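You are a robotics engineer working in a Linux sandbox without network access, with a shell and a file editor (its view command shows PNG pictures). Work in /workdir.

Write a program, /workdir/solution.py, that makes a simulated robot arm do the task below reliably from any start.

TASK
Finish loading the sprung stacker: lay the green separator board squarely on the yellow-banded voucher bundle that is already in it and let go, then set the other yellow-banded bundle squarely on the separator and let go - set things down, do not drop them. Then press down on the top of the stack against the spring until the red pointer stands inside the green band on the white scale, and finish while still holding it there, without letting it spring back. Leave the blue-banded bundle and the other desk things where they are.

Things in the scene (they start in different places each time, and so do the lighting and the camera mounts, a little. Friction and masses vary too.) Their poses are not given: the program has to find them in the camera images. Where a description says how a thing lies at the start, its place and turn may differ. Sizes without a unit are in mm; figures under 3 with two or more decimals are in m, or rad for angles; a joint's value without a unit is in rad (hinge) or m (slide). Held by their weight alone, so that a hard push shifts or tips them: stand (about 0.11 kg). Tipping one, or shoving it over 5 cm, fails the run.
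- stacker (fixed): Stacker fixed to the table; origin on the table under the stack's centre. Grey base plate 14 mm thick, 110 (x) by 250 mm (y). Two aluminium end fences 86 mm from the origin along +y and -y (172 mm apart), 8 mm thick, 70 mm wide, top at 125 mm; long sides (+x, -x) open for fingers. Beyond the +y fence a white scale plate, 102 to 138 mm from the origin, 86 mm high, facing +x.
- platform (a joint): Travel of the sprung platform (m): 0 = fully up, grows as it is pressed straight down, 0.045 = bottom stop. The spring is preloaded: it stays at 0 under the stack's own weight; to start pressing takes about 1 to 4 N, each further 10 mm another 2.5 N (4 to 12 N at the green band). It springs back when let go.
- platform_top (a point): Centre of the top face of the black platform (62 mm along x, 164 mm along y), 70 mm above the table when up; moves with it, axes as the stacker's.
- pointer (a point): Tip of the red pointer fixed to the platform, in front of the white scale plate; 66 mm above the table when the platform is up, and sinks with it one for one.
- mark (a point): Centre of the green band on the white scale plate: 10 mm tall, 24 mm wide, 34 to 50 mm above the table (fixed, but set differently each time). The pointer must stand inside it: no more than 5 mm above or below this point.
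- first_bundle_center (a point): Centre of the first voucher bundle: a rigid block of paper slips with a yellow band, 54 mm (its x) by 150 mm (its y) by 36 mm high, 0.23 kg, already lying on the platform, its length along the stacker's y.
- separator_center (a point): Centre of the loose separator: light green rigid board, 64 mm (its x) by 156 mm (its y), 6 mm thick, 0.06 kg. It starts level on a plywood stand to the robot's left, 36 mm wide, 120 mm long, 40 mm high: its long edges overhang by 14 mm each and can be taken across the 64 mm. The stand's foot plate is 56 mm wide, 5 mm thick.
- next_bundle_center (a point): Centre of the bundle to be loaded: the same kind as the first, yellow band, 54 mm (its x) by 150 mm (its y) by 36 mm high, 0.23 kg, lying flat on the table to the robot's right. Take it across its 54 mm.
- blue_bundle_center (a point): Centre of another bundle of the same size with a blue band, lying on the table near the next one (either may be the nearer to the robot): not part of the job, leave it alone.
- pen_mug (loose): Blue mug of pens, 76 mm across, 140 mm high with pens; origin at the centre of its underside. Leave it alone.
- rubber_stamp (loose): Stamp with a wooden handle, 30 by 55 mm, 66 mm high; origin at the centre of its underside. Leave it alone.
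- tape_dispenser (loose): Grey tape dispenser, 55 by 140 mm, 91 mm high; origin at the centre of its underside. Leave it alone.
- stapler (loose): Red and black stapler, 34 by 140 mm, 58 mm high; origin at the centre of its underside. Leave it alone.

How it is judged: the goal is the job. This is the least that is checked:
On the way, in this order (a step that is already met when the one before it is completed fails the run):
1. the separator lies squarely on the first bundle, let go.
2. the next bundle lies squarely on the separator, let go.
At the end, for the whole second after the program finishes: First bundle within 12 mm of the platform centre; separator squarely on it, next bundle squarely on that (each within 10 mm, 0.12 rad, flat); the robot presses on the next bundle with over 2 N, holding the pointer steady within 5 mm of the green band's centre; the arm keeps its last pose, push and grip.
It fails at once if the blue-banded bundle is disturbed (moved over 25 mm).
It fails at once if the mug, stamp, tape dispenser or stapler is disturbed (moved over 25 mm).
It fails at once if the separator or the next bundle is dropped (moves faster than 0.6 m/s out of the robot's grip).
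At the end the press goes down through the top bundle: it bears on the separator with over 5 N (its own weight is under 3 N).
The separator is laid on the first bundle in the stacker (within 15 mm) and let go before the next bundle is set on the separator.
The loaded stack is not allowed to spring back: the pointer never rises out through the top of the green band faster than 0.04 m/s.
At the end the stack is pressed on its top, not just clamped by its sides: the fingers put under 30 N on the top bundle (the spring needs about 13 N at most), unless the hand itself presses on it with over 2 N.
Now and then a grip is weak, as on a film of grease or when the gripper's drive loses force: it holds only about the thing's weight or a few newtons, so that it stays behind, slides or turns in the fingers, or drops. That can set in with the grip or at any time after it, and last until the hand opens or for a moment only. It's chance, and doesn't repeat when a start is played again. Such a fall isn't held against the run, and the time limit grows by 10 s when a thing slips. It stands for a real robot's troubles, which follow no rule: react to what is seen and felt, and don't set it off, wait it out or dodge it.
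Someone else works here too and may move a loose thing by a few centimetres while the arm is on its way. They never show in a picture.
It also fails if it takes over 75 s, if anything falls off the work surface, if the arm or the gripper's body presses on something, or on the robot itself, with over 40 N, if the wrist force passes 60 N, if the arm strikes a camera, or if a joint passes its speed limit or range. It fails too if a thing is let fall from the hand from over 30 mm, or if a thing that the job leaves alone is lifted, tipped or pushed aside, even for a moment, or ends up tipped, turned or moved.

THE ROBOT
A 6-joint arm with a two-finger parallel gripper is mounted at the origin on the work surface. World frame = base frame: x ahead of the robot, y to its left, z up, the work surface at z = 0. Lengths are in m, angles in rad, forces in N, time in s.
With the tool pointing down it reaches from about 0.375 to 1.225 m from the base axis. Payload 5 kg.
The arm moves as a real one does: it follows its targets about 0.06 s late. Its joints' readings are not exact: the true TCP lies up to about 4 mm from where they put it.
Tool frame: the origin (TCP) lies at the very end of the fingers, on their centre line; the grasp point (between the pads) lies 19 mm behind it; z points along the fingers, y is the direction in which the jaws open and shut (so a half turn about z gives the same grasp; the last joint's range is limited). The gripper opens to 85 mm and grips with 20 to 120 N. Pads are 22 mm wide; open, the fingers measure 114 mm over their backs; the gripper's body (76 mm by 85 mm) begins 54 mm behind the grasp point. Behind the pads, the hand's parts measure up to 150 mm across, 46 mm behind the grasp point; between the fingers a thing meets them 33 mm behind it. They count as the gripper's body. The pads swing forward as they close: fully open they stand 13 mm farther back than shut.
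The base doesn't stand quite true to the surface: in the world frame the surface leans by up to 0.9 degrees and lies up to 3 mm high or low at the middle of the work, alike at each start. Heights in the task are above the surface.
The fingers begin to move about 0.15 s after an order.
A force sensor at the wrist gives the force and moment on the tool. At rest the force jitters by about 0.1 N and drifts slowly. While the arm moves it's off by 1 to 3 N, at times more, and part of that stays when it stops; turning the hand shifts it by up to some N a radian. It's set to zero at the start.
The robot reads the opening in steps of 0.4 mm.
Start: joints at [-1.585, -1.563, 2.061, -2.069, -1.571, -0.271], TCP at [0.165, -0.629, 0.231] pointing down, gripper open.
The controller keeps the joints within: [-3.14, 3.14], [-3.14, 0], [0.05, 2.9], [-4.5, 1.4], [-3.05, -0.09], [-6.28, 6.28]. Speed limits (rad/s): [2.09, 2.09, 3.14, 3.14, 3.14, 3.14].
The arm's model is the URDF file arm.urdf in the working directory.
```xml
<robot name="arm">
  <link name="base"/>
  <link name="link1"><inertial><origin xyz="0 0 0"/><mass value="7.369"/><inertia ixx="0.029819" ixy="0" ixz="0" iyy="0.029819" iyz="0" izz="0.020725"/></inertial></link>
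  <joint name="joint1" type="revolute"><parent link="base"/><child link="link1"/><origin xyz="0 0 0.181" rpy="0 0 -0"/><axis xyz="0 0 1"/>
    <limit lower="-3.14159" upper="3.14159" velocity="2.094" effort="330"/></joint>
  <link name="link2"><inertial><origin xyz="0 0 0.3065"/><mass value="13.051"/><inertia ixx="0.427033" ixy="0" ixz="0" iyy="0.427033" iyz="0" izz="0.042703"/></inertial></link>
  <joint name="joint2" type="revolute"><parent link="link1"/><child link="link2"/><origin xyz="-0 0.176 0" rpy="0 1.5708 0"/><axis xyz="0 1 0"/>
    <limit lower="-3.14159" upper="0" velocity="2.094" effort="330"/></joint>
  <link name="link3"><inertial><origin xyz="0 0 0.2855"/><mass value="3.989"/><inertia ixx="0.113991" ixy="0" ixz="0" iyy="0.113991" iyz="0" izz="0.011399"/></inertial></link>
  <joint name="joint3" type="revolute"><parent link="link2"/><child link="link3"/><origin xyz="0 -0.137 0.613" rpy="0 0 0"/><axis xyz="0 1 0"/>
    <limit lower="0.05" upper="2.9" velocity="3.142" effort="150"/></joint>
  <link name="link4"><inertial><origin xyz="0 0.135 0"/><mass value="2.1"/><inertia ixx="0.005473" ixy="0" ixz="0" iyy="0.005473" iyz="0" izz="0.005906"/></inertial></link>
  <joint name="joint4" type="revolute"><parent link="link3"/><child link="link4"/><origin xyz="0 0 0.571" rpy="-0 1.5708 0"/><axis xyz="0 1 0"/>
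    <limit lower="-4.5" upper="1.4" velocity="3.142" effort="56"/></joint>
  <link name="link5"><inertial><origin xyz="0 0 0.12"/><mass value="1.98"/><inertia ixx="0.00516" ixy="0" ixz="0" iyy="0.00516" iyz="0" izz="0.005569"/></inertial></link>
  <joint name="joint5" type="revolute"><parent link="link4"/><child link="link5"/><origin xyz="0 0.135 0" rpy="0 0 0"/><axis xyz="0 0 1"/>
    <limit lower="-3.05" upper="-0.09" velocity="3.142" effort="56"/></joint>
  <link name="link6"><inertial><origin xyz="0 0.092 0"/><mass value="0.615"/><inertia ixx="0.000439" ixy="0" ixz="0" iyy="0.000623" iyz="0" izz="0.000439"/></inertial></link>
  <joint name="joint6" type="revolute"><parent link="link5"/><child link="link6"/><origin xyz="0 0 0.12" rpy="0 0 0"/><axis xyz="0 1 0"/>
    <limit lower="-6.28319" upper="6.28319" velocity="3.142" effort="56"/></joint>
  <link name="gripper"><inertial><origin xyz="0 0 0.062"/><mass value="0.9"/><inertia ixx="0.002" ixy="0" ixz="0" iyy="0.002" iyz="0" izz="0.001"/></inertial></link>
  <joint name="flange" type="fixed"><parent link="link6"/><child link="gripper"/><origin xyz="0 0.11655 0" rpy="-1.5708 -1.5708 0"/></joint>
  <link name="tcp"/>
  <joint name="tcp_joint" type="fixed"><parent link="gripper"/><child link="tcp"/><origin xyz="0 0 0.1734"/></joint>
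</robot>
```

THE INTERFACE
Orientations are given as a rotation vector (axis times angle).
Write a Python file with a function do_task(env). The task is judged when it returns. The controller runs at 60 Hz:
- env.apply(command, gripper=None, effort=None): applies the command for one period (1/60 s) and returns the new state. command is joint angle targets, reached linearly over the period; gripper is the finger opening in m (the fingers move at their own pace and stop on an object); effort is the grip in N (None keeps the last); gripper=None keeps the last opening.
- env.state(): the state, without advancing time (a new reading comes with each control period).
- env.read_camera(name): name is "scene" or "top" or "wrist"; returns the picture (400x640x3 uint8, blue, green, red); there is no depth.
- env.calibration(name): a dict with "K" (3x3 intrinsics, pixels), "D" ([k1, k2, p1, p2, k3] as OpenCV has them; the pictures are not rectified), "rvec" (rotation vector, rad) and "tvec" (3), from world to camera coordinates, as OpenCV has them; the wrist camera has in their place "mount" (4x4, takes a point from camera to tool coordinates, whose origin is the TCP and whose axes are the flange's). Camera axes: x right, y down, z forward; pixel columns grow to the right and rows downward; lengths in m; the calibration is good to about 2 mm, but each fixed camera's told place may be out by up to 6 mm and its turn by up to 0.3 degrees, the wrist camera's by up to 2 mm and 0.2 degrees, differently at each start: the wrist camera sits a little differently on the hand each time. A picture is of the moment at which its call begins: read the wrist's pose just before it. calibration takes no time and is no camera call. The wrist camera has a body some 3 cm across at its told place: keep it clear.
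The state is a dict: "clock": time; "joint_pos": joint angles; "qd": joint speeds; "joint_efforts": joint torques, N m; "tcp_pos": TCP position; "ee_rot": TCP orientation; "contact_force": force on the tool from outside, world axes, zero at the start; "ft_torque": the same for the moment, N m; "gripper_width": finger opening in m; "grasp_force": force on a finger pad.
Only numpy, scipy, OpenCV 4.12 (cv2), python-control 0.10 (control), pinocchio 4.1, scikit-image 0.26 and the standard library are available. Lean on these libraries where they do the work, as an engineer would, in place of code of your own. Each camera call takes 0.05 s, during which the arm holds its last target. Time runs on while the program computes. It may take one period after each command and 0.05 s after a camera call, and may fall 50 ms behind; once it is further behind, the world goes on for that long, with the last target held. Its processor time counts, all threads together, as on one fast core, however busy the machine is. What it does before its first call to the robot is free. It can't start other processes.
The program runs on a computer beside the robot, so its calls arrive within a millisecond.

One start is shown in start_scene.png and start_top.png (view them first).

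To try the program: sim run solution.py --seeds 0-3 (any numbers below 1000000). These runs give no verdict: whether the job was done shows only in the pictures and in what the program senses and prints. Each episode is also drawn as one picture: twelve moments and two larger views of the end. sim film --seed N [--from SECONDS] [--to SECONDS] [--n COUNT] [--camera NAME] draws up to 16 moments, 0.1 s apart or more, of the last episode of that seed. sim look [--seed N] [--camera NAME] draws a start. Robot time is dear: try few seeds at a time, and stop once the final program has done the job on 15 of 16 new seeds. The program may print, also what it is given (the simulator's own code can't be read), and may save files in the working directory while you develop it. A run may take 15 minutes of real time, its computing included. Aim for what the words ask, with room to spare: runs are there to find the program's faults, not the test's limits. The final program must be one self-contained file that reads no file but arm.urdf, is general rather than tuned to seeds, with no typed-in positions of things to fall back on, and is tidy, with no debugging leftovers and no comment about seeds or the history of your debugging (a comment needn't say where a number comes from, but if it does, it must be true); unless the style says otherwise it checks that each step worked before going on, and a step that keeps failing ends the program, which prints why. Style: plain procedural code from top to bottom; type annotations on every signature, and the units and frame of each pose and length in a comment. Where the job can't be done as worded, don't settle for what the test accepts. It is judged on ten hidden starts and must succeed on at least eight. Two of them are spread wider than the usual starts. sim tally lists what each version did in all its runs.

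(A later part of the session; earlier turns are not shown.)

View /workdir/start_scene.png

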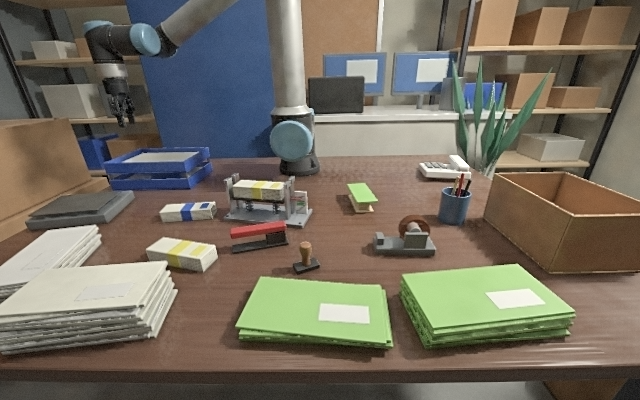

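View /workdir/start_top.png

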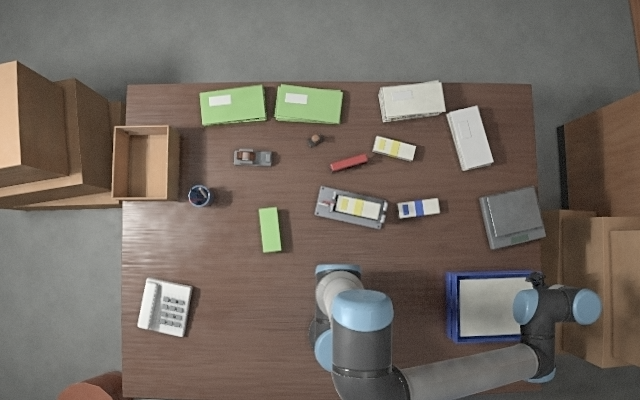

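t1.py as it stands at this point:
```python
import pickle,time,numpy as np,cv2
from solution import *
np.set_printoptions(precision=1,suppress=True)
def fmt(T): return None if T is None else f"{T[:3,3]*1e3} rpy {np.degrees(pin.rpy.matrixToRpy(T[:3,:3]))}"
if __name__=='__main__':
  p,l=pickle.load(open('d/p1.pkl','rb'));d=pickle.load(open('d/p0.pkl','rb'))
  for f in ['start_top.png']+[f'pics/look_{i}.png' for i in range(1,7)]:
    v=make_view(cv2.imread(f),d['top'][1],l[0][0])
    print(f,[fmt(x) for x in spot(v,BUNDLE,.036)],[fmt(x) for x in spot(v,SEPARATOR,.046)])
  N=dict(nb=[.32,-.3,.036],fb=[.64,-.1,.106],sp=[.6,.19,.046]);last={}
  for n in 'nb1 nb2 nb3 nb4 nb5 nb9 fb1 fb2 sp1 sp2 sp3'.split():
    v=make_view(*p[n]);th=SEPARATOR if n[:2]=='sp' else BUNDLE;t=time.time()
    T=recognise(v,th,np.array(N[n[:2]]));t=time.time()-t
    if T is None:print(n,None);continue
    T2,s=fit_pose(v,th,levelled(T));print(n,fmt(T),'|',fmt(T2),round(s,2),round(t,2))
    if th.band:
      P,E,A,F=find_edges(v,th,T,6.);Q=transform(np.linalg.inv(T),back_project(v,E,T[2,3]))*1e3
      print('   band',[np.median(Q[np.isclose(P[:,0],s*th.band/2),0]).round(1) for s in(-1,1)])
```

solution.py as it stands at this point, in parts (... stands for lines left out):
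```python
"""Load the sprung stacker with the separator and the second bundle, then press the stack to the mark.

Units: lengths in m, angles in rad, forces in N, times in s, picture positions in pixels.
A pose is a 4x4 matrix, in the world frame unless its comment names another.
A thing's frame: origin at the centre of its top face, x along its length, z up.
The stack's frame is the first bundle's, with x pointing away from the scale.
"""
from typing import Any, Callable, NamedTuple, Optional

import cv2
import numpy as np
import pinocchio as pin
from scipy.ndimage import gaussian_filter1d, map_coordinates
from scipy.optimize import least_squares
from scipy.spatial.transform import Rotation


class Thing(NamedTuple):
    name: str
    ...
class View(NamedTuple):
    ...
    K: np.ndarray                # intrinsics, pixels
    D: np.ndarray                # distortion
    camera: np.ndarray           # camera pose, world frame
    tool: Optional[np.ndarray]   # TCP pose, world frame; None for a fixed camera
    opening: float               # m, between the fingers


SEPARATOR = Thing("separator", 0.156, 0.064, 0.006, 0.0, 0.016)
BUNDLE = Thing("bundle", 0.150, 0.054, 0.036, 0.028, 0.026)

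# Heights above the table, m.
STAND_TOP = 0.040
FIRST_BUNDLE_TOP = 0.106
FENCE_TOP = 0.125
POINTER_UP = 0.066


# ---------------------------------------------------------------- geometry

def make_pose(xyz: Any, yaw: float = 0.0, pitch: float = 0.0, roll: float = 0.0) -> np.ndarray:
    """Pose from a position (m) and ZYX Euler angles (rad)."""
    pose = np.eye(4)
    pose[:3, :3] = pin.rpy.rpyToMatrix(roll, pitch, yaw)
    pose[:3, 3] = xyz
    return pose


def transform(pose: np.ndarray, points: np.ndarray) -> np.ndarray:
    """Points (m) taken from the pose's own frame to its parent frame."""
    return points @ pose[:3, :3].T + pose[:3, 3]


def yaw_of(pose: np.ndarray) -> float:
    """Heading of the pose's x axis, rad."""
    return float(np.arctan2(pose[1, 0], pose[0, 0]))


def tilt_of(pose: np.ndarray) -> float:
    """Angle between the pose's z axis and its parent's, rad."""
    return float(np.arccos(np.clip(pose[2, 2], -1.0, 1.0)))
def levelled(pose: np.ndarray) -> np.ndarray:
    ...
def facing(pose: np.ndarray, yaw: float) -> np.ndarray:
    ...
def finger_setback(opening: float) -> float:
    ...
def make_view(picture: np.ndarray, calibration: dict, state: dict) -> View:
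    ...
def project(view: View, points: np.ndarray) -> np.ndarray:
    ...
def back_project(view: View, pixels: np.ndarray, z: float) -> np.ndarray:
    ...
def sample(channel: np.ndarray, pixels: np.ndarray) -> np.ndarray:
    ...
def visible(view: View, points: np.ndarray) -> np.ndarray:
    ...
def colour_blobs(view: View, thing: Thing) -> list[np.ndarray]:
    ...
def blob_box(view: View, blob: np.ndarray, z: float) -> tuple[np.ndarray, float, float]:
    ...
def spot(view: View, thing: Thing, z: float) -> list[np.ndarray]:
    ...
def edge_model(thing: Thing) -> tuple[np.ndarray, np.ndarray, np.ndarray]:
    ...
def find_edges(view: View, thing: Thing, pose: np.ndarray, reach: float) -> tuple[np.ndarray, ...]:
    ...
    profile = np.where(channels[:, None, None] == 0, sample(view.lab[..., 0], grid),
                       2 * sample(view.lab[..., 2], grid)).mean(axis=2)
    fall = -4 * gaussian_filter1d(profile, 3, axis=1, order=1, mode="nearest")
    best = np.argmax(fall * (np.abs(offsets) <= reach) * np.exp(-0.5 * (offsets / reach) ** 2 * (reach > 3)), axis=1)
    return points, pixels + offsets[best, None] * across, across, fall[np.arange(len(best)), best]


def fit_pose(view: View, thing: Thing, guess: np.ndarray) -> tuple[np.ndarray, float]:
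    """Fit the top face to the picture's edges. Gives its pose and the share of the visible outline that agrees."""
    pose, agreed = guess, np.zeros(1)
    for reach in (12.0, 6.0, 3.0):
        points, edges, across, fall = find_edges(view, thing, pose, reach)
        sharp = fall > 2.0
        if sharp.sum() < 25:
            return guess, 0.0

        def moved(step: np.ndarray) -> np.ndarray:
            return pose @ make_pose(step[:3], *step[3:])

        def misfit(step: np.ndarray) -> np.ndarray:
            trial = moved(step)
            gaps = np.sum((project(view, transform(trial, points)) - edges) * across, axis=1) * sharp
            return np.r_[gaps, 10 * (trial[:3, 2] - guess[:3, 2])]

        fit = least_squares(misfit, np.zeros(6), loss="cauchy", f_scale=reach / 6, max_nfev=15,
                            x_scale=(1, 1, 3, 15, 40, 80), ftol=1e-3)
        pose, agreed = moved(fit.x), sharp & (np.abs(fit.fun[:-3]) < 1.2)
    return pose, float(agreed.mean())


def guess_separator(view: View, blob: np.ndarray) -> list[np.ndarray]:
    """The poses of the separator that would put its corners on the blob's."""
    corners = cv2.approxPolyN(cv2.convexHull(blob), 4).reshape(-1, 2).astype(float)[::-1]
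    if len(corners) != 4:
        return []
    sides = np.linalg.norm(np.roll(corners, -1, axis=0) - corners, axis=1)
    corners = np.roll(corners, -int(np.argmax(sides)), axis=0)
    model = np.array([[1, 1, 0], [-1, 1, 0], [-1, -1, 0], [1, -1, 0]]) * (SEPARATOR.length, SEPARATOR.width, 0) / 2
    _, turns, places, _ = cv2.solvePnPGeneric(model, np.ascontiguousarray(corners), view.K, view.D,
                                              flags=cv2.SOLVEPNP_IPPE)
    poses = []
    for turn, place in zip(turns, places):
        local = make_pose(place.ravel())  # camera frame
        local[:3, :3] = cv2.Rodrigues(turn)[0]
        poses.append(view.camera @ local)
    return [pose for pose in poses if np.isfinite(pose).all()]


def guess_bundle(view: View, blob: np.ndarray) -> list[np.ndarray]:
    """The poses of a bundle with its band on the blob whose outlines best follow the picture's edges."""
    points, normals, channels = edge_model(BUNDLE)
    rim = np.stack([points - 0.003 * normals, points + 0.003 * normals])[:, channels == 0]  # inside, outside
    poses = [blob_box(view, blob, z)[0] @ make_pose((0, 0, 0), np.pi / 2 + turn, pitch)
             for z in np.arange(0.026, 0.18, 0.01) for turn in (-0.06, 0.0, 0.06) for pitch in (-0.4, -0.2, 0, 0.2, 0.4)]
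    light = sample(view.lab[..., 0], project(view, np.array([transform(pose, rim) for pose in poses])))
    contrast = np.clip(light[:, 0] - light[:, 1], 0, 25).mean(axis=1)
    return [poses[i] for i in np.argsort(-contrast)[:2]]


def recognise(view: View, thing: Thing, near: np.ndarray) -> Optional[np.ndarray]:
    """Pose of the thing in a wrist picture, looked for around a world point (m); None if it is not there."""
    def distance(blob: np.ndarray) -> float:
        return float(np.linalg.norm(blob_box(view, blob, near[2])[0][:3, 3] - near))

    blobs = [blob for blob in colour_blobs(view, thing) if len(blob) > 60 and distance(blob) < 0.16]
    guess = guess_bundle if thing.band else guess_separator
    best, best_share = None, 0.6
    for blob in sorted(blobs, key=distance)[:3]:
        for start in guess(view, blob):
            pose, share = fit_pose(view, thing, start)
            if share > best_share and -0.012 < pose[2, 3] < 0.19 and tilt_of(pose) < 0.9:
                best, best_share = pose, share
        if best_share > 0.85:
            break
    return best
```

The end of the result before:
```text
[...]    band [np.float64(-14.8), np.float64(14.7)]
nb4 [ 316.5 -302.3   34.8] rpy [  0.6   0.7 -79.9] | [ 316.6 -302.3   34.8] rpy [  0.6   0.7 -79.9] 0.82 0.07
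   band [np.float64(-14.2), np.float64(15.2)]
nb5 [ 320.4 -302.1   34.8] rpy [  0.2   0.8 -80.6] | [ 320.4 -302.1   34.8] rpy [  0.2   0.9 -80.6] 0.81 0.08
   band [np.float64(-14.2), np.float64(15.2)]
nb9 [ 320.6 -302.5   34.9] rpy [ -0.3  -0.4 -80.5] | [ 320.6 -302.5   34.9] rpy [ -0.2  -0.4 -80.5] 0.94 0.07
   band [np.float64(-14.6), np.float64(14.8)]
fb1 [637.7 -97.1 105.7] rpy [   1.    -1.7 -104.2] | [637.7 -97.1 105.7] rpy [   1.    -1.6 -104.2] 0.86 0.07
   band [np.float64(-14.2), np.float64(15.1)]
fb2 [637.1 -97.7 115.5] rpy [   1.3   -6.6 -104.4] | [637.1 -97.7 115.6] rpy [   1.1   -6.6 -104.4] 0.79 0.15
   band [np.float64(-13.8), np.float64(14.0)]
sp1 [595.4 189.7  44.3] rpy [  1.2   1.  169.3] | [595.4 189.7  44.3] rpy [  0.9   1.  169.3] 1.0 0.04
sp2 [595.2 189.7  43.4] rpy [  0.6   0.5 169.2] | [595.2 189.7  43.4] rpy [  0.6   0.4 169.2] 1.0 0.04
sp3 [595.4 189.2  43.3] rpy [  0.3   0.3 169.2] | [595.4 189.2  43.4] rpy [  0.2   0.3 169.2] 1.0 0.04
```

```bash
cd /workdir; sed -i 's/0.036, 0.028, 0.026/0.036, 0.030, 0.026/' solution.py; cat > t2.py <<'E'
from t1 import *
import matplotlib;matplotlib.use('Agg');import matplotlib.pyplot as P
p,l=pickle.load(open('d/p1.pkl','rb'))
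v=make_view(*p['fb1']);T=recognise(v,BUNDLE,np.array([.64,-.1,.106]));print(fmt(T));S=levelled(T)
f,a=P.subplots(2,4,figsize=(20,12));a=a.ravel()
def show(ax,n,pts,ext):
    v=make_view(*p[n]);u=project(v,transform(S,pts)).astype('float32');ax.imshow(cv2.remap(p[n][0],u[...,0],u[...,1],cv2.INTER_CUBIC)[...,::-1],extent=ext,origin='lower');ax.set_title(n);ax.grid(alpha=.3)
    return sample(v.lab[...,0],u),sample(v.lab[...,1],u)
Y,X=np.meshgrid(np.arange(-60,60,.25),np.arange(-110,110,.25))
show(a[0],'fb1',np.dstack([X,Y,X*0+19])/1e3,(-60,60,-110,110))
show(a[1],'fb1',np.dstack([X,Y,X*0-36])/1e3,(-60,60,-110,110))
X,Z=np.meshgrid(np.arange(-145,-90,.25),np.arange(5,100,.25))
for i,n in enumerate(['sc1','sc2','sc3','nb6s']):
    L,A=show(a[2+i],n,np.dstack([X,X*0,Z-106])/1e3,(-145,-90,5,100))
    m=(X[0]>-122)&(X[0]<-110);pa=A[:,m].mean(1);pl=L[:,m].mean(1);a[6].plot(pa,Z[:,0]);a[7].plot(pl,Z[:,0])
    v=make_view(*p[n]);c=transform(np.linalg.inv(S),v.camera[:3,3])*1e3+[0,0,106]
    w=np.clip(pa-pa.max()/2,0,None);g=np.clip(pa.min()*.6-pa,0,None);zp=w@Z[:,0]/w.sum();zg=g@Z[:,0]/g.sum()
    print(n,c,'ptr',zp,'slope',(c[2]-zp)/c[1],'band',zg,(c[2]-zg)/c[1])
a[6].grid();a[7].grid();P.tight_layout();P.savefig('m.png')
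E
python3 t2.py
```

View /workdir/m.png

```text
[637.7 -97.4 104.8] rpy [  -0.2   -0.8 -104.2]
sc1 [-136.9  203.2  297.7] ptr 72.2810973749554 slope 1.1092130288461592 band 57.41441440010332 1.182374915410716
sc2 [-137.2  238.1  223.2] ptr 69.92368115977328 slope 0.6438793793615103 band 52.02819803609623 0.7190332838994954
sc3 [-136.   107.4  335.4] ptr 80.08843917485133 slope 2.376586083772024 band 65.00016365597408 2.5170392365822667
nb6s [-334.9  486.9  405.2] ptr 76.77461630399083 slope 0.6744968446859522 band 57.04575572702628 0.7150128818834837
```

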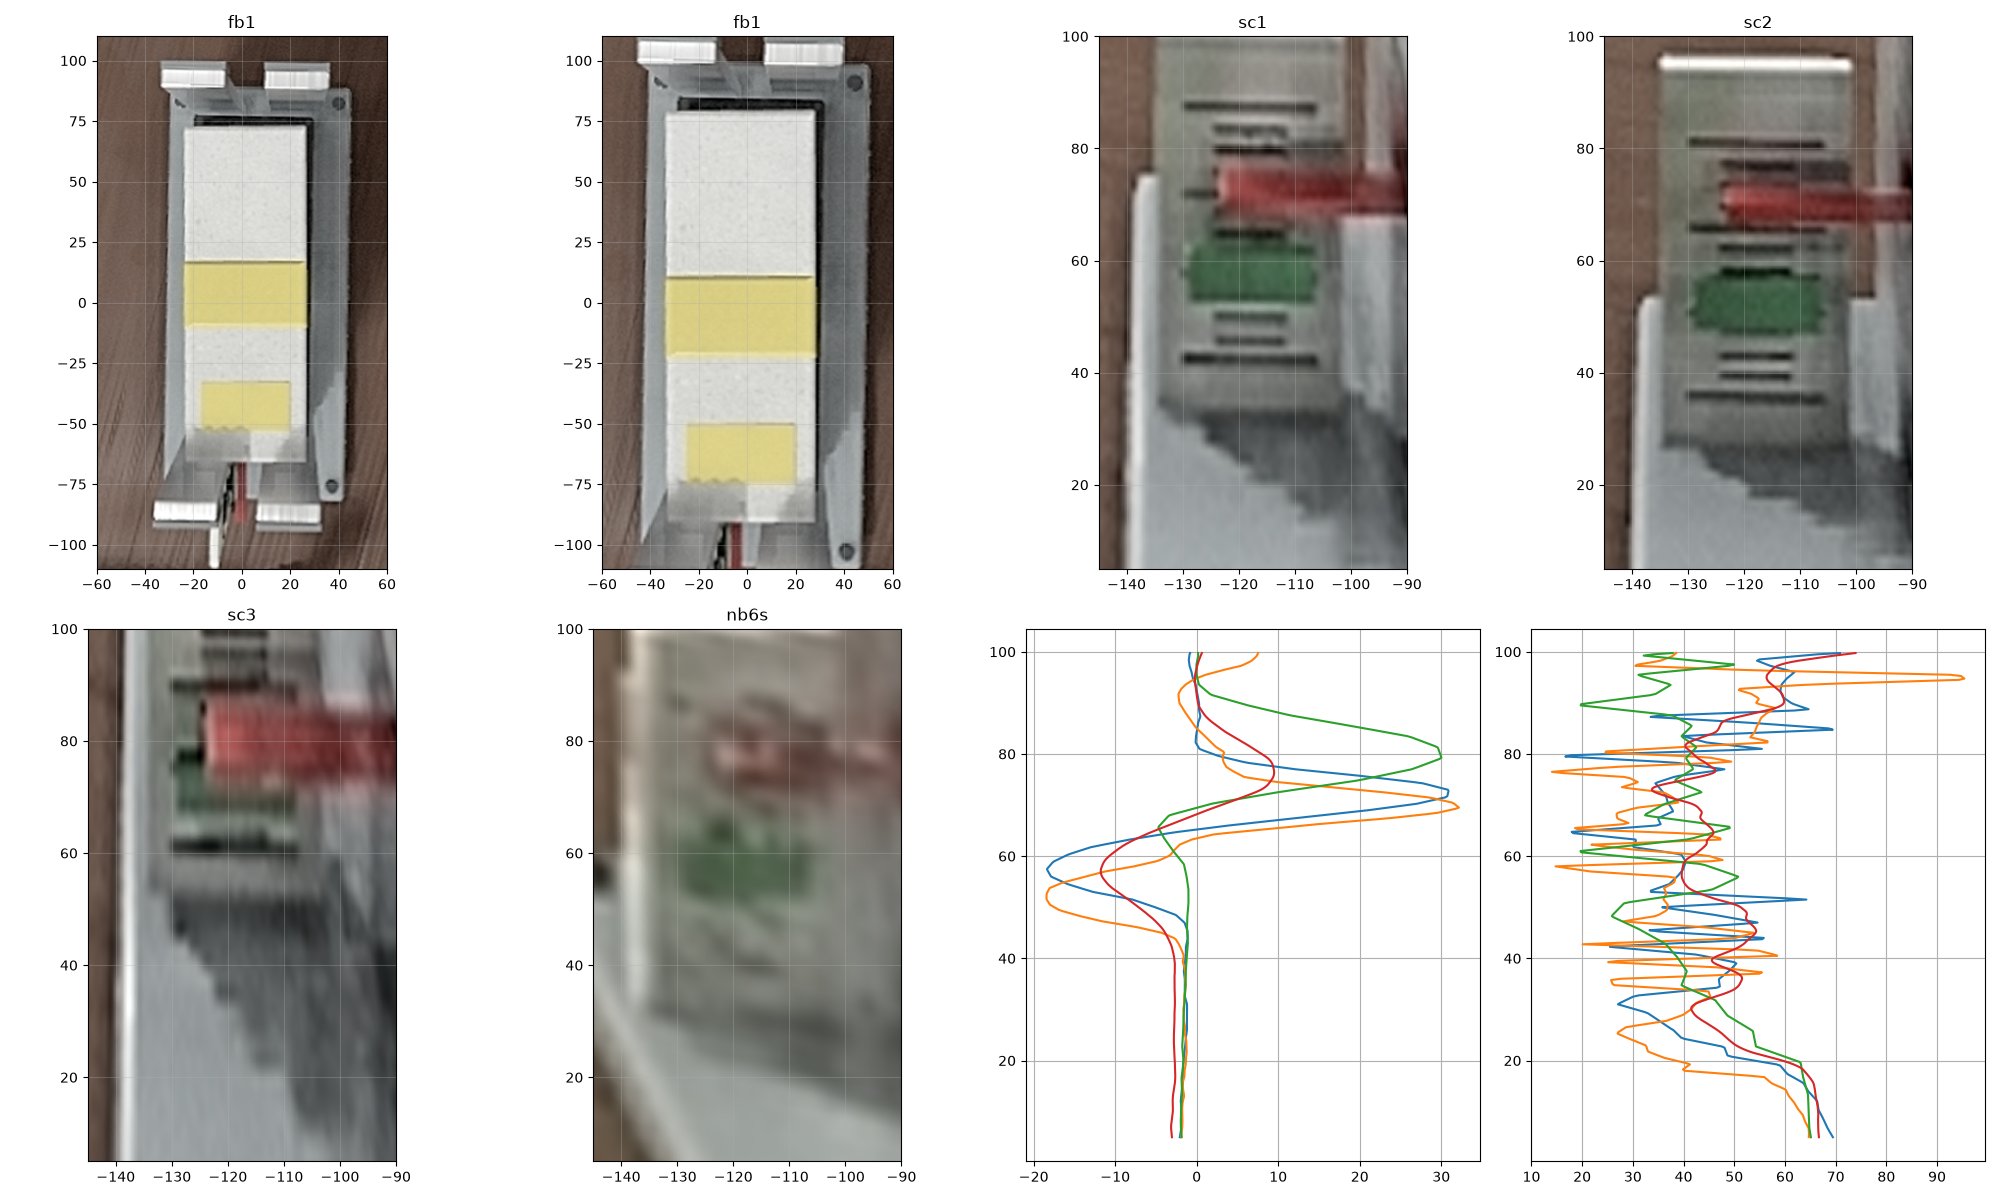

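```bash
cd /workdir; python3 - <<'E'
s=open('solution.py').read()
s=s.replace('''from typing import Any, Callable, NamedTuple, Optional
''','''from dataclasses import dataclass
from typing import Any, Callable, NamedTuple, Optional
''').replace('''from scipy.ndimage''','''from scipy.interpolate import CubicSpline
from scipy.ndimage''')
s=s.replace('''The stack's frame is the first bundle's, with x pointing away from the scale.
''','''The stack's frame is the first bundle's, with x pointing away from the scale and y out of the scale's face.
The hand's frame is the tool's turned half round its x, so that it reads like a thing's: z is up when the fingers
point down, and the wrist camera is on its +x side.
''')
s=s.replace('''SEPARATOR = Thing(''','''@dataclass
class Arm:
    env: Any
    joints: np.ndarray  # rad, the targets last sent


class StepFailed(Exception):
    """A step did not work however often it was tried."""


SEPARATOR = Thing(''')
s=s.replace('''POINTER_UP = 0.066
''','''POINTER_UP = 0.066
CARRY_HEIGHT = 0.152  # underside of a carried thing: clears the fences and the mug
TRAVEL_HEIGHT = 0.20  # TCP of the empty hand

# The scale in the stack's frame, m.
SCALE_X = -0.120
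POINTER_Y = -0.0055
BAND_Y = -0.0135

LOOK_HEIGHT = 0.11  # m, TCP above a top face for a picture of all of it
FULL_OPENING = 0.085  # m
LIGHT_GRIP, FIRM_GRIP = 20.0, 50.0  # N
ATTEMPTS = 5
PERIOD = 1 / 60  # s

MODEL = pin.buildModelFromUrdf("arm.urdf")
DATA = MODEL.createData()
TCP = MODEL.getFrameId("tcp")
FLIP = np.diag([1.0, -1.0, -1.0, 1.0])  # hand frame in the tool frame, and the other way round
''')
s=s.replace('''def transform(''','''def raised(pose: np.ndarray, dz: float) -> np.ndarray:
    """The pose moved up the world's z by dz (m)."""
    return make_pose((0, 0, dz)) @ pose


def transform(''',1)
a=s.index('def fit_pose');b=s.index('def guess_separator')
s=s[:a]+'''def fit_pose(view: View, thing: Thing, guess: np.ndarray, freedoms: int = 6) -> tuple[np.ndarray, float]:
    """Fit the top face to the picture's edges, varying the first few of z, x, y, yaw, pitch and roll.
    Gives its pose and the share of the visible edges that agree, lengthwise or crosswise, whichever is less."""
    pose, share = guess, 0.0
    for reach in (12.0, 6.0, 3.0):
        points, edges, across, fall = find_edges(view, thing, pose, reach)
        sharp = fall > 2.0
        lengthwise = np.isclose(np.abs(points[:, 1]), thing.width / 2)
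        if min((sharp & lengthwise).sum(), (sharp & ~lengthwise).sum()) < 6:
            return guess, 0.0

        def moved(step: np.ndarray) -> np.ndarray:
            z, x, y, yaw, pitch, roll = np.r_[step, np.zeros(6 - freedoms)]
            return pose @ make_pose((x, y, z), yaw, pitch, roll)

        def misfit(step: np.ndarray) -> np.ndarray:
            trial = moved(step)
            gaps = np.sum((project(view, transform(trial, points)) - edges) * across, axis=1) * sharp
            return np.r_[gaps, 10 * (trial[:3, 2] - guess[:3, 2])]

        fit = least_squares(misfit, np.zeros(freedoms), loss="cauchy", f_scale=reach / 6, max_nfev=15,
                            x_scale=(3, 1, 1, 15, 40, 80)[:freedoms], ftol=1e-3)
        agrees = sharp & (np.abs(fit.fun[:-3]) < 1.5)
        pose, share = moved(fit.x), float(min(agrees[lengthwise].mean(), agrees[~lengthwise].mean()))
    return pose, share


def likeliest(view: View, thing: Thing, poses: list[np.ndarray]) -> list[np.ndarray]:
    """The few poses whose outlines are most clearly bright inside and dark outside."""
    points, normals, channels = edge_model(thing)
    rim = np.stack([points - 0.003 * normals, points + 0.003 * normals])[:, channels == 0][:, ::2]
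    world = np.array([transform(pose, rim) for pose in poses])  # pose, inside or outside, point, xyz
    light = sample(view.lab[..., 0], project(view, world))
    contrast = (np.clip(light[:, 0] - light[:, 1], 0, 25) * visible(view, world[:, 1])).mean(axis=1)
    return [poses[i] for i in np.argsort(-contrast)[:3]]


'''+s[b:]
a=s.index('def guess_bundle')
s=s[:a]+'''def guess_bundle(view: View, blob: np.ndarray) -> list[np.ndarray]:
    """The likeliest poses of a bundle that has its band on the blob."""
    bands = [blob_box(view, blob, z)[0] for z in np.arange(0.026, 0.18, 0.01)]
    return likeliest(view, BUNDLE, [band @ make_pose((0, 0, 0), np.pi / 2 + turn, pitch) for band in bands
                                    for turn in (-0.06, 0.0, 0.06) for pitch in (-0.4, -0.2, 0.0, 0.2, 0.4)])


def recognise(view: View, thing: Thing, near: np.ndarray) -> Optional[np.ndarray]:
    """Pose of the thing lying in a wrist picture, looked for around a world point (m); None if it is not there."""
    def distance(blob: np.ndarray) -> float:
        return float(np.linalg.norm(blob_box(view, blob, near[2])[0][:3, 3] - near))

    blobs = [blob for blob in colour_blobs(view, thing) if len(blob) > 60 and distance(blob) < 0.12]
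    guess = guess_bundle if thing.band else guess_separator
    best, best_share = None, 0.55
    for blob in sorted(blobs, key=distance)[:3]:
        for start in guess(view, blob):
            pose, share = fit_pose(view, thing, start)
            if share > best_share and -0.012 < pose[2, 3] < 0.19 and tilt_of(pose) < 0.9:
                best, best_share = pose, share
            if best_share > 0.85:
                break
        if best_share > 0.7:
            break
    if best is not None and tilt_of(best) < 0.07:
        best = fit_pose(view, thing, levelled(best), freedoms=4)[0]
    return best


def scale_redness(view: View, stack: np.ndarray, y: float) -> tuple[np.ndarray, np.ndarray]:
    """Heights above the table (m) and the a* (red is positive, green negative) seen there, down the middle of the
    scale and in the upright plane at y (m, stack frame)."""
    heights = np.arange(0.020, 0.082, 0.00025)
    x, z = np.meshgrid(SCALE_X + np.linspace(0.002, 0.008, 7), heights - FIRST_BUNDLE_TOP)
    points = transform(stack, np.dstack([x, np.full_like(x, y), z]))
    return heights, sample(view.lab[..., 1], project(view, points)).mean(axis=1)


def peak_centre(heights: np.ndarray, values: np.ndarray, least: float) -> Optional[float]:
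    """Height (m) of the middle of a profile's peak; None unless it stands out by at least the given amount."""
    values = values - np.median(values)
    weights = np.clip(values - values.max() / 2, 0, None) * (np.abs(heights - heights[np.argmax(values)]) < 0.010)
    return float(weights @ heights / weights.sum()) if values.max() > least else None


# ---------------------------------------------------------------- motion

def hand_pose(joints: np.ndarray) -> np.ndarray:
    """Pose of the hand at these joint angles (rad)."""
    pin.framesForwardKinematics(MODEL, DATA, joints)
    return DATA.oMf[TCP].homogeneous @ FLIP


def solve_joints(hand: np.ndarray, start: np.ndarray) -> np.ndarray:
    """Joint angles (rad) near start that put the hand at a pose."""
    joints = start.copy()
    for _ in range(30):
        now = hand_pose(joints)
        error = np.r_[hand[:3, 3] - now[:3, 3], pin.log3(hand[:3, :3] @ now[:3, :3].T)]
        if np.abs(error).max() < 1e-6:
            if np.all(joints > MODEL.lowerPositionLimit + 0.02) and np.all(joints < MODEL.upperPositionLimit - 0.02):
                return joints
            break
        jacobian = pin.computeFrameJacobian(MODEL, DATA, joints, TCP, pin.LOCAL_WORLD_ALIGNED)
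        joints += np.linalg.lstsq(jacobian, error, rcond=None)[0]
    raise StepFailed(f"the arm cannot reach {hand[:3, 3].round(3)}")


def path_coordinates(hand: np.ndarray) -> np.ndarray:
    """A hand pose as radius (m), bearing (rad) and height (m) about the base axis, then yaw, pitch and roll (rad).
    Yaw is kept within half a turn of the world's -y, so the last joint never winds up."""
    x, y, z = hand[:3, 3]
    roll, pitch, yaw = pin.rpy.matrixToRpy(hand[:3, :3])
    return np.array([np.hypot(x, y), np.arctan2(y, x), z, (yaw + 1.5 * np.pi) % (2 * np.pi) - 1.5 * np.pi, pitch, roll])


def step(arm: Arm, joints: np.ndarray) -> dict:
    """Send joint targets (rad) for one period."""
    arm.joints = joints
    return arm.env.apply(joints)


def hold(arm: Arm, seconds: float) -> np.ndarray:
    """Stand still; gives the wrist force at the end (N, world axes)."""
    forces = [step(arm, arm.joints)["contact_force"] for _ in range(max(1, round(seconds / PERIOD)))]
    return np.mean(forces[-5:], axis=0)


def halt(arm: Arm) -> None:
    """Stop where the arm is, not where its targets have run ahead to."""
    step(arm, np.array(arm.env.state()["joint_pos"]))


def move(arm: Arm, goal: np.ndarray, speed: float = 0.6, stop: Optional[Callable[[dict], bool]] = None) -> bool:
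    """Move the hand smoothly to a pose, sweeping round the base, at up to speed (m/s). False if stop cut it short."""
    start = hand_pose(arm.joints)
    shares = np.linspace(0, 1, 15)
    knots = [arm.joints]
    for radius, bearing, z, *angles in np.linspace(path_coordinates(start), path_coordinates(goal), len(shares))[1:]:
        knots.append(solve_joints(make_pose((radius * np.cos(bearing), radius * np.sin(bearing), z), *angles), knots[-1]))
    path = CubicSpline(shares, knots)
    distance = np.linalg.norm(goal[:3, 3] - start[:3, 3])
    joint_time = np.max(np.abs(path(shares, 1)) / (0.65 * MODEL.velocityLimit))
    seconds = max(1.875 * max(distance / speed, joint_time), np.sqrt(5.8 * distance / 2.0), 0.2)
    for u in np.linspace(0, 1, round(seconds / PERIOD) + 1)[1:]:
        state = step(arm, path(u ** 3 * (10 - 15 * u + 6 * u ** 2)))
        if stop is not None and stop(state):
            halt(arm)
            return False
    return True


def travel(arm: Arm, goal: np.ndarray) -> None:
    """Take the empty hand to a pose, going over the top of everything if it is not close by."""
    here = hand_pose(arm.joints)
    if np.linalg.norm(goal[:2, 3] - here[:2, 3]) < 0.08:
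        move(arm, goal)
        return
    if here[2, 3] < TRAVEL_HEIGHT - 0.03:
        move(arm, raised(here, TRAVEL_HEIGHT - here[2, 3]))
    if goal[2, 3] < TRAVEL_HEIGHT - 0.03:
        move(arm, raised(goal, TRAVEL_HEIGHT - goal[2, 3]))
    move(arm, goal)


def feel_down(arm: Arm, distance: float, speed: float, force: float) -> bool:
    """Lower the hand by up to distance (m) at speed (m/s); True once something pushes back with force (N)."""
    rest = hold(arm, 0.12)[2]
    floor = hand_pose(arm.joints)[2, 3] - distance
    while hand_pose(arm.joints)[2, 3] > floor:
        state = step(arm, solve_joints(raised(hand_pose(arm.joints), -speed * PERIOD), arm.joints))
        if state["contact_force"][2] - rest > force:
            met = hand_pose(arm.joints)
            halt(arm)
            if state["contact_force"][2] - rest > 3 * force or hold(arm, 0.1)[2] - rest > 0.6 * force:
                return True
            step(arm, solve_joints(met, arm.joints))
    return hold(arm, 0.12)[2] - rest > force


def set_fingers(arm: Arm, opening: float, effort: float) -> None:
    """Order an opening (m) and a grip (N) without waiting for the fingers."""
    arm.env.apply(arm.joints, opening, effort)


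def await_fingers(arm: Arm) -> None:
    """Stand still until the fingers have come to rest."""
    hold(arm, 0.2)
    for _ in range(15):
        before = arm.env.state()["gripper_width"]
        hold(arm, 0.07)
        if abs(arm.env.state()["gripper_width"] - before) < 0.0005:
            return


def snapshot(arm: Arm, camera: str = "wrist") -> View:
    """Let the arm settle and take a picture."""
    hold(arm, 0.15)
    state = arm.env.state()
    return make_view(arm.env.read_camera(camera), arm.env.calibration(camera), state)


# ---------------------------------------------------------------- finding things

def look_at(arm: Arm, thing: Thing, guess: np.ndarray, heading: float) -> Optional[np.ndarray]:
    """Centre the wrist camera over the thing and measure its pose, turned towards heading (rad, world)."""
    for _ in range(4):
        guess = facing(guess, heading)
        travel(arm, levelled(guess) @ make_pose((-0.02, 0, LOOK_HEIGHT)))
        view = snapshot(arm)
        pose = recognise(view, thing, guess[:3, 3])
        if pose is None:
            move(arm, levelled(guess) @ make_pose((-0.03, 0, LOOK_HEIGHT + 0.12)))
            pose = recognise(snapshot(arm), thing, guess[:3, 3])
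            if pose is None:
                return None
        else:
            pose = facing(pose, yaw_of(guess))
            error = np.linalg.inv(levelled(guess)) @ pose  # frame of the guess
            if np.abs(error[:3, 3]).max() < 0.015 and abs(yaw_of(error)) < 0.2:
                return pose
        guess = pose
    return None


def survey(arm: Arm) -> tuple[np.ndarray, np.ndarray, np.ndarray]:
    """Rough poses of the first bundle, the separator and the next bundle, from the top camera."""
    for _ in range(ATTEMPTS):
        view = snapshot(arm, "top")
        boards = spot(view, SEPARATOR, STAND_TOP + SEPARATOR.height)
        on_table, in_stacker = spot(view, BUNDLE, BUNDLE.height), spot(view, BUNDLE, FIRST_BUNDLE_TOP)
        if boards and len(on_table) >= 2 and in_stacker:
            first = max(in_stacker, key=lambda pose: pose[1, 3])  # the next bundle lies to the right of it
            board = min(boards, key=lambda pose: np.linalg.norm(pose[:3, 3] - first[:3, 3]))
            return first, board, min(on_table, key=lambda pose: pose[1, 3])
    raise StepFailed("the top camera does not show a separator and two yellow-banded bundles")


def search(arm: Arm, thing: Thing, last: np.ndarray, aside: np.ndarray) -> np.ndarray:
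    """Rough pose of a thing lost near its last pose, from the top camera with the hand out of the way at aside."""
    travel(arm, aside)
    found = spot(snapshot(arm, "top"), thing, thing.height)
    return min(found, key=lambda pose: np.linalg.norm(pose[:2, 3] - last[:2, 3]), default=last)


def measure_stack(arm: Arm, guess: np.ndarray) -> np.ndarray:
    """Pose of the first bundle. The scale faces away from the robot, so the stack's x heads to the robot's right."""
    for _ in range(ATTEMPTS):
        stack = look_at(arm, BUNDLE, guess, -np.pi / 2)
        if stack is not None and abs(stack[2, 3] - FIRST_BUNDLE_TOP) < 0.015 and tilt_of(stack) < 0.07:
            return stack
        guess = guess @ make_pose((-0.005, 0, 0.005))
    raise StepFailed("the first bundle cannot be made out in the stacker")


def read_scale(arm: Arm, stack: np.ndarray) -> float:
    """How far the pointer stands above the middle of the green band (m), seen from in front of the scale."""
    scene_camera = snapshot(arm, "scene").camera[:3, 3]
    for lean in (0.7, 0.6, 0.5, 0.4):  # rad
        hand = stack @ make_pose((SCALE_X, 0.08, 0.155 - FIRST_BUNDLE_TOP), np.pi / 2, lean)
        if np.linalg.norm(transform(hand, np.array([0, 0, 0.29])) - scene_camera) < 0.19:  # wrist too near it
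            continue
        move(arm, hand)
        view = snapshot(arm)
        pointer = peak_centre(*scale_redness(view, stack, POINTER_Y), least=10.0)
        heights, redness = scale_redness(view, stack, BAND_Y)
        band = peak_centre(heights, -redness, least=5.0)
        if pointer is not None and band is not None and abs(pointer - POINTER_UP) < 0.008 and 0.012 < pointer - band < 0.036:
            return pointer - band
    raise StepFailed("the pointer and the green band cannot be read")


# ---------------------------------------------------------------- picking and placing

def holds(state: dict, thing: Thing) -> bool:
    """Whether the fingers stand at the thing's width."""
    return abs(state["gripper_width"] - thing.width) < 0.006


def pose_in_hand(arm: Arm, thing: Thing, expected: np.ndarray) -> Optional[np.ndarray]:
    """Pose of the held thing in the hand's frame, given the one expected; None if it is gone or not made out."""
    view = snapshot(arm)
    if not holds(arm.env.state(), thing):
        return None
    hand = view.tool @ FLIP
    pose, share = fit_pose(view, thing, hand @ expected, freedoms=5)
    if share < 0.75:
        slid = [hand @ make_pose((x, 0, z), 0, pitch) @ expected for x in np.arange(-0.018, 0.019, 0.006)
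                for z in np.arange(-0.024, 0.007, 0.006) for pitch in np.arange(-0.6, 0.61, 0.1)]
        fits = [fit_pose(view, thing, start, freedoms=5) for start in likeliest(view, thing, slid)]
        pose, share = max(fits + [(pose, share)], key=lambda fit: fit[1])
    return np.linalg.inv(hand) @ pose if share > 0.55 else None


def differ(a: np.ndarray, b: np.ndarray, distance: float, angle: float) -> bool:
    """Whether two poses are further apart than distance (m) or angle (rad)."""
    error = np.linalg.inv(a) @ b
    return bool(np.linalg.norm(error[:3, 3]) > distance or np.linalg.norm(pin.log3(error[:3, :3])) > angle)


def let_go(arm: Arm, thing: Thing) -> None:
    """Open the fingers and draw them up clear of the thing."""
    set_fingers(arm, min(thing.width + 0.024, FULL_OPENING), LIGHT_GRIP)
    await_fingers(arm)
    move(arm, hand_pose(arm.joints) @ make_pose((0, 0, 0.05)))
    set_fingers(arm, FULL_OPENING, LIGHT_GRIP)


def pick(arm: Arm, thing: Thing, pose: np.ndarray) -> Optional[np.ndarray]:
    """Grip the thing lying at a pose and lift it a little. Gives its pose in the hand's frame,
    or None, with the hand open and clear, if that did not work."""
    on_table = pose[2, 3] < thing.grip_depth + 0.006  # too thin for the usual depth: the table stops the fingers
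    opening = thing.width + (0.012 if on_table else 0.020)
    swing = finger_setback(opening) - finger_setback(thing.width)
    set_fingers(arm, opening, LIGHT_GRIP)
    move(arm, pose @ make_pose((0, 0, 0.006)), speed=0.3)
    seen, share = fit_pose(snapshot(arm), thing, pose, freedoms=4)
    if share < 0.55 or differ(pose, seen, 0.005, 0.05):
        print(f"the {thing.name} is no longer where it was seen")
        set_fingers(arm, FULL_OPENING, LIGHT_GRIP)
        return None

    rest = arm.env.state()["contact_force"][2]
    depth = finger_setback(opening) if on_table else thing.grip_depth + finger_setback(thing.width)
    arrived = move(arm, seen @ make_pose((0, 0, -depth)), 0.07, lambda state: state["contact_force"][2] - rest > 6)
    if not arrived or (on_table and feel_down(arm, 0.012, 0.006, 3.0)):
        move(arm, raised(hand_pose(arm.joints), swing + 0.0006))
    set_fingers(arm, thing.width - 0.015, LIGHT_GRIP)
    await_fingers(arm)
    gripped_at = hand_pose(arm.joints)
    expected = make_pose((0, 0, (np.linalg.inv(gripped_at) @ seen)[2, 3]))  # hand frame

    if holds(arm.env.state(), thing):
        set_fingers(arm, thing.width - 0.015, FIRM_GRIP)
        move(arm, raised(gripped_at, 0.015), speed=0.1)
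        held = pose_in_hand(arm, thing, expected)
        if held is not None and not differ(held, expected, 0.005, 0.08):
            return held
        if holds(arm.env.state(), thing):
            feel_down(arm, 0.015, 0.025, 4.0)
    print(f"the {thing.name} did not come up firmly with the hand")
    let_go(arm, thing)
    return None


def carry(arm: Arm, thing: Thing, held: np.ndarray, target: np.ndarray) -> Optional[np.ndarray]:
    """Carry the thing (held: its pose in the hand's frame) to above the target pose.
    Gives None if it arrives, or else the pose at which it left the fingers."""
    lost_at = []

    def watch(state: dict) -> bool:
        if not holds(state, thing):
            lost_at.append(hand_pose(np.array(state["joint_pos"])) @ held)
        return False

    height = max(CARRY_HEIGHT + thing.height, (hand_pose(arm.joints) @ held)[2, 3])
    for pose in (levelled(hand_pose(arm.joints) @ held), target):
        move(arm, raised(pose, height - pose[2, 3]) @ np.linalg.inv(held), 0.45, watch)
        if lost_at:
            return lost_at[0]
    return None


def set_down(arm: Arm, thing: Thing, held: np.ndarray, target: np.ndarray, stack: np.ndarray) -> None:
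    """Lower the thing (held: its pose in the hand's frame) between the fences until it rests, and let go."""
    clear = stack[2, 3] + FENCE_TOP - FIRST_BUNDLE_TOP + 0.005 + thing.height - target[2, 3]  # m, over the target
    for _ in range(3):
        seen = pose_in_hand(arm, thing, held)
        if not holds(arm.env.state(), thing):
            break
        held = held if seen is None else seen
        above = raised(target, clear) @ np.linalg.inv(held)
        rest = arm.env.state()["contact_force"][2]
        move(arm, above, 0.08, lambda state: state["contact_force"][2] - rest > 8)
        feel_down(arm, hand_pose(arm.joints)[2, 3] - above[2, 3] + clear + 0.003, 0.02, 2.5)
        seen = pose_in_hand(arm, thing, held)
        if seen is None or not differ(hand_pose(arm.joints) @ seen, target, 0.006, 0.08):
            break
        print(f"the {thing.name} did not come to rest on the stack")
        move(arm, above, 0.15)
    let_go(arm, thing)


def lies_squarely(pose: np.ndarray, target: np.ndarray) -> bool:
    """Whether a thing's pose is the target pose, with room to spare."""
    return not differ(facing(pose, yaw_of(target)), target, 0.006, 0.06)


def load(arm: Arm, thing: Thing, guess: np.ndarray, target: np.ndarray, stack: np.ndarray,
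         aside: np.ndarray) -> np.ndarray:
    """Bring the thing from about guess to the target pose, starting afresh after any mishap. Gives its pose there."""
    for attempt in range(2 * ATTEMPTS + 1):
        pose = look_at(arm, thing, guess, yaw_of(stack) + 0.6)
        if pose is None:
            print(f"the {thing.name} is not where it was expected")
            guess = search(arm, thing, guess, aside)
            continue
        if lies_squarely(pose, target):
            return pose
        if attempt == 2 * ATTEMPTS:
            break
        guess = pose
        held = pick(arm, thing, pose)
        if held is None:
            continue
        lost_at = carry(arm, thing, held, target)
        if lost_at is None:
            set_down(arm, thing, held, target, stack)
            guess = target
        else:
            print(f"the {thing.name} slipped out of the fingers")
            set_fingers(arm, FULL_OPENING, LIGHT_GRIP)
            guess = make_pose((*lost_at[:2, 3], FIRST_BUNDLE_TOP), yaw_of(lost_at))
    raise StepFailed(f"the {thing.name} could not be laid squarely on the stack")


# ---------------------------------------------------------------- pressing

def press(arm: Arm, top: np.ndarray, stack: np.ndarray, stroke: float) -> None:
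    """Push the top bundle, lying at pose top, down by stroke (m) with the shut fingers and keep it there."""
    set_fingers(arm, 0.0, LIGHT_GRIP)
    move(arm, raised(top, 0.03))
    await_fingers(arm)
    move(arm, raised(top, 0.007), speed=0.1)
    start, share = fit_pose(snapshot(arm), BUNDLE, top, freedoms=4)
    if share < 0.5 or differ(start, top, 0.006, 0.06):
        raise StepFailed("the top bundle cannot be made out under the fingers")
    before = scale_redness(snapshot(arm, "scene"), stack, POINTER_Y)
    rest = hold(arm, 0.1)[2]

    missing = stroke + hand_pose(arm.joints)[2, 3] - start[2, 3] - 0.003  # m; the first push stops short
    for _ in range(ATTEMPTS):
        if not move(arm, raised(hand_pose(arm.joints), -missing), 0.03 if missing > 0 else 0.008,
                    lambda state: state["contact_force"][2] - rest > 25):
            raise StepFailed("the stack jams before the pointer reaches the band")
        view = snapshot(arm)
        now, share = fit_pose(view, BUNDLE, raised(start, view.tool[2, 3] - start[2, 3]), freedoms=1)
        missing = stroke - (start[2, 3] - now[2, 3])
        push = hold(arm, 0.1)[2] - rest
        after = scale_redness(snapshot(arm, "scene"), stack, POINTER_Y)
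        print("DBG", share, missing, push, now[2, 3] - view.tool[2, 3], peak_centre(before[0], before[1]-after[1], 2), peak_centre(before[0], after[1]-before[1], 2))
        if share > 0.5 and abs(missing) < 0.0008 and push > 2.0:
            print(f"holding the stack {stroke * 1000:.1f} mm down with {push:.1f} N")
            return
    raise StepFailed("the stack does not follow the fingers to the band")


def do_task(env: Any) -> None:
    """Find everything, read the scale, load the separator and the bundle, and press."""
    arm = Arm(env, np.array(env.state()["joint_pos"]))
    aside = hand_pose(arm.joints)  # the start pose leaves the top camera a clear view
    try:
        first, board, bundle = survey(arm)
        stack = measure_stack(arm, first)
        stroke = read_scale(arm, stack)
        board = load(arm, SEPARATOR, board, raised(stack, SEPARATOR.height), stack, aside)
        bundle = load(arm, BUNDLE, bundle, raised(stack, SEPARATOR.height + BUNDLE.height), stack, aside)
        press(arm, bundle, stack, stroke)
    except StepFailed as failure:
        print(f"Stopped: {failure}.")
'''
open('solution.py','w').write(s)
E
cat > harness.txt <<'E'

# ---- development harness
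import pickle as _pk, time as _tm, os as _os
_real=do_task;_E=[None];_calls=[]
def _fmt(T):
    if isinstance(T,np.ndarray) and T.shape==(4,4): return f"{(T[:3,3]*1e3).round(1)} {np.degrees(pin.rpy.matrixToRpy(T[:3,:3])).round(1)}"
    return str(T)
class _W:
    def __init__(s,e): s.e=e;s.log=[];s.pics=[];s.hook=None
    def state(s): return s.e.state()
    def calibration(s,n): return s.e.calibration(n)
    def apply(s,q,g=None,f=None):
        if s.hook: g,f=s.hook(s,g,f)
        r=s.e.apply(q,g,f);s.log.append(r);return r
    def read_camera(s,n):
        st=s.e.state();p=s.e.read_camera(n);s.pics.append((p,s.e.calibration(n),st,n));return p
def _wrap(n):
    f=globals()[n]
    def g(*a,**k):
        _calls.append((n,'in',_E[0].state()['clock']));r=f(*a,**k);st=_E[0].state()
        _calls.append((n,r,st['clock'],len(_E[0].pics)-1,[x for x in a[1:]]));return r
    globals()[n]=g
for _n in 'look_at read_scale pose_in_hand pick carry set_down search feel_down load press measure_stack'.split(): _wrap(_n)
def do_task(env):
    w=_E[0]=_W(env);w.hook=globals().get('_HOOK')
    try: _real(w)
    finally:
        t=env.state()['clock']
        for c in _calls:
            if c[0] in('load','measure_stack','read_scale') and len(c)>3: print(f"{c[2]:.1f} {c[0]} {_fmt(c[1])}")
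        w.read_camera('scene');w.read_camera('top')
        key='%06d'%(abs(env.calibration('top')['tvec'].sum())*1e8%1e6);print('log',key,'t',round(t,1))
        _pk.dump((w.pics,w.log,[tuple(x if not isinstance(x,list) else [y for y in x if isinstance(y,(np.ndarray,float))] for x in c) for c in _calls]),open(f'd/{key}.pkl','wb'))
E
cat > go.sh <<'E'
cat solution.py harness.txt $2 > dbg.py; sim run dbg.py --seeds $1
E
cat > show.py <<'E'
import sys;from t1 import *
import matplotlib;matplotlib.use('Agg');import matplotlib.pyplot as P
pics,log,calls=pickle.load(open(f'd/{sys.argv[1]}.pkl','rb'))
t0,t1=(float(sys.argv[2]),float(sys.argv[3])) if len(sys.argv)>2 else (0,99)
for c in calls:
    if len(c)>3 and t0<=c[2]<=t1: print(f"{c[2]:.2f} pic{c[3]} {c[0]}",fmt(c[1]) if isinstance(c[1],np.ndarray) else c[1])
I=[]
for i,p in enumerate(pics):
    if t0<=p[2]['clock']<=t1:
        im=cv2.resize(p[0],(480,300),interpolation=cv2.INTER_AREA);cv2.putText(im,f"{i} {p[2]['clock']:.1f}",(5,20),0,.7,(0,255,255),2);I.append(im)
I=I[:24]
while len(I)%4:I.append(I[0]*0)
cv2.imwrite('m.png',np.vstack([np.hstack(I[i:i+4]) for i in range(0,len(I),4)]))
log=[s for s in log if t0<=s['clock']<=t1];t=[s['clock'] for s in log];f,a=P.subplots(3,figsize=(15,8),sharex=True)
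a[0].plot(t,[s['contact_force'] for s in log]);a[1].plot(t,[[s['gripper_width']*1e3,s['grasp_force']] for s in log]);a[2].plot(t,[s['tcp_pos'][2] for s in log])
[x.grid() for x in a];P.tight_layout();P.savefig('n.png')
E
python3 t1.py | tail -22 | grep -v band; sh go.sh 0-1
```

```text
pics/look_4.png ['[ 559.5 -397.8   36. ] rpy [   0.     0.  -119.5]', '[611.8 -89.4  36. ] rpy [  0.    0.  -90.9]'] ['[586.9 230.1  46. ] rpy [   0.     0.  -166.9]']
pics/look_5.png ['[ 505.3 -321.5   36. ] rpy [   0.    0. -114.]', '[678.3   1.2  36. ] rpy [   0.     0.  -104.1]'] ['[565.1 314.6  46. ] rpy [  0.   -0.  174.2]']
pics/look_6.png ['[486.6  32.7  36. ] rpy [  0.    0.  -98.4]', '[ 629.2 -329.1   36. ] rpy [   0.     0.  -112.4]'] ['[397. 336.  46.] rpy [   0.     0.  -169.3]']
nb1 [ 316.9 -302.7   34.2] rpy [  0.    0.  -79.8] | [ 317.  -302.6   34.3] rpy [ -0.6  -0.3 -79.7] 1.0 0.05
nb2 [ 317.1 -302.4   33.9] rpy [  0.    0.  -79.8] | [ 317.1 -302.3   34.2] rpy [ -0.8  -0.6 -79.7] 1.0 0.05
nb3 [ 316.6 -302.6   34. ] rpy [  0.    0.  -79.8] | [ 316.6 -302.6   34.3] rpy [  0.   -0.5 -79.7] 1.0 0.05
nb4 [ 316.5 -302.3   33.9] rpy [  0.    0.  -79.8] | [ 316.4 -302.3   33.9] rpy [  0.1  -0.4 -79.7] 1.0 0.05
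nb5 [ 320.3 -302.1   33.9] rpy [  0.    0.  -80.6] | [ 320.3 -302.1   33.8] rpy [  0.2  -0.5 -80.6] 1.0 0.05
nb9 [ 320.6 -302.5   34.4] rpy [  0.    0.  -80.5] | [ 320.6 -302.5   34.9] rpy [ -0.1  -0.5 -80.5] 0.96 0.06
fb1 [637.6 -97.5 104.4] rpy [   0.     0.  -104.3] | [637.7 -97.4 104.9] rpy [  -0.1   -0.9 -104.2] 0.96 0.05
fb2 [637.6 -97.1 103.9] rpy [   0.     0.  -104.3] | [637.4 -97.  111.8] rpy [   0.8   -5.8 -104.5] 0.69 0.05
sp1 [595.6 189.5  43.8] rpy [  0.   -0.  169.2] | [595.4 189.7  44.3] rpy [  0.8   1.  169.3] 1.0 0.03
sp2 [595.4 189.6  43.2] rpy [  0.   -0.  169.1] | [595.2 189.7  43.4] rpy [  0.4   0.5 169.2] 1.0 0.03
sp3 [595.4 189.2  43.1] rpy [  0.   -0.  169.2] | [595.4 189.2  43.3] rpy [  0.2   0.3 169.2] 1.0 0.03
seed 0: ran (45.35 s, 1.52 s of it while the program computed)
  peaks (forces smoothed over 0.04 s; joint_speed as a share of its limit): {'wrist_N': 8.45, 'joint_speed': 0.6}
  printed:
    the separator did not come to rest on the stack
    the separator did not come to rest on the stack
    the separator did not come to rest on the stack
    the separator is no longer where it was seen
    the separator is no longer where it was seen
    the separator is no longer where it was seen
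    the separator did not come to rest on the stack
    the separator did not come to rest on the stack
    the separator is no longer where it was seen
    the separator is no longer where it was seen
    the separator is no longer where it was seen
    the separator is no longer where it was seen
    the separator is no longer where it was seen
    Stopped: the separator could not be laid squarely on the stack.
    2.9 measure_stack [637.5 -97.4 104.5] [   0.     0.  -104.3]
    4.8 read_scale 0.024356715569798175
    log 220801 t 43.9
seed 1: ran (31.85 s, 0.25 s of it while the program computed)
  peaks (forces smoothed over 0.04 s; joint_speed as a share of its limit): {'wrist_N': 11.75, 'joint_speed': 0.58}
  printed:
    DBG 1.0 0.003810680845723814 6.544224009827793 0.0005374138853834198 0.062444685664656864 0.045172216254817286
    DBG 1.0 3.430974484312094e-05 7.556549818423195 0.0005632328969141787 0.06195985626075947 0.04248938289351602
    holding the stack 19.9 mm down with 7.6 N
    2.9 measure_stack [606.2 -36.2 103.5] [  0.    0.  -76.5]
    4.9 read_scale 0.019938475398754603
    15.1 load [606.9 -36.6 107.7] [  0.    0.  -76.8]
    25.9 load [606.3 -36.  146.1] [  0.    0.  -76.5]
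    log 846666 t 30.4
seed 0 drawn, picture: /workdir/pics/film_4_0.png
seed 1 drawn, picture: /workdir/pics/film_4_1.png
2 run
```

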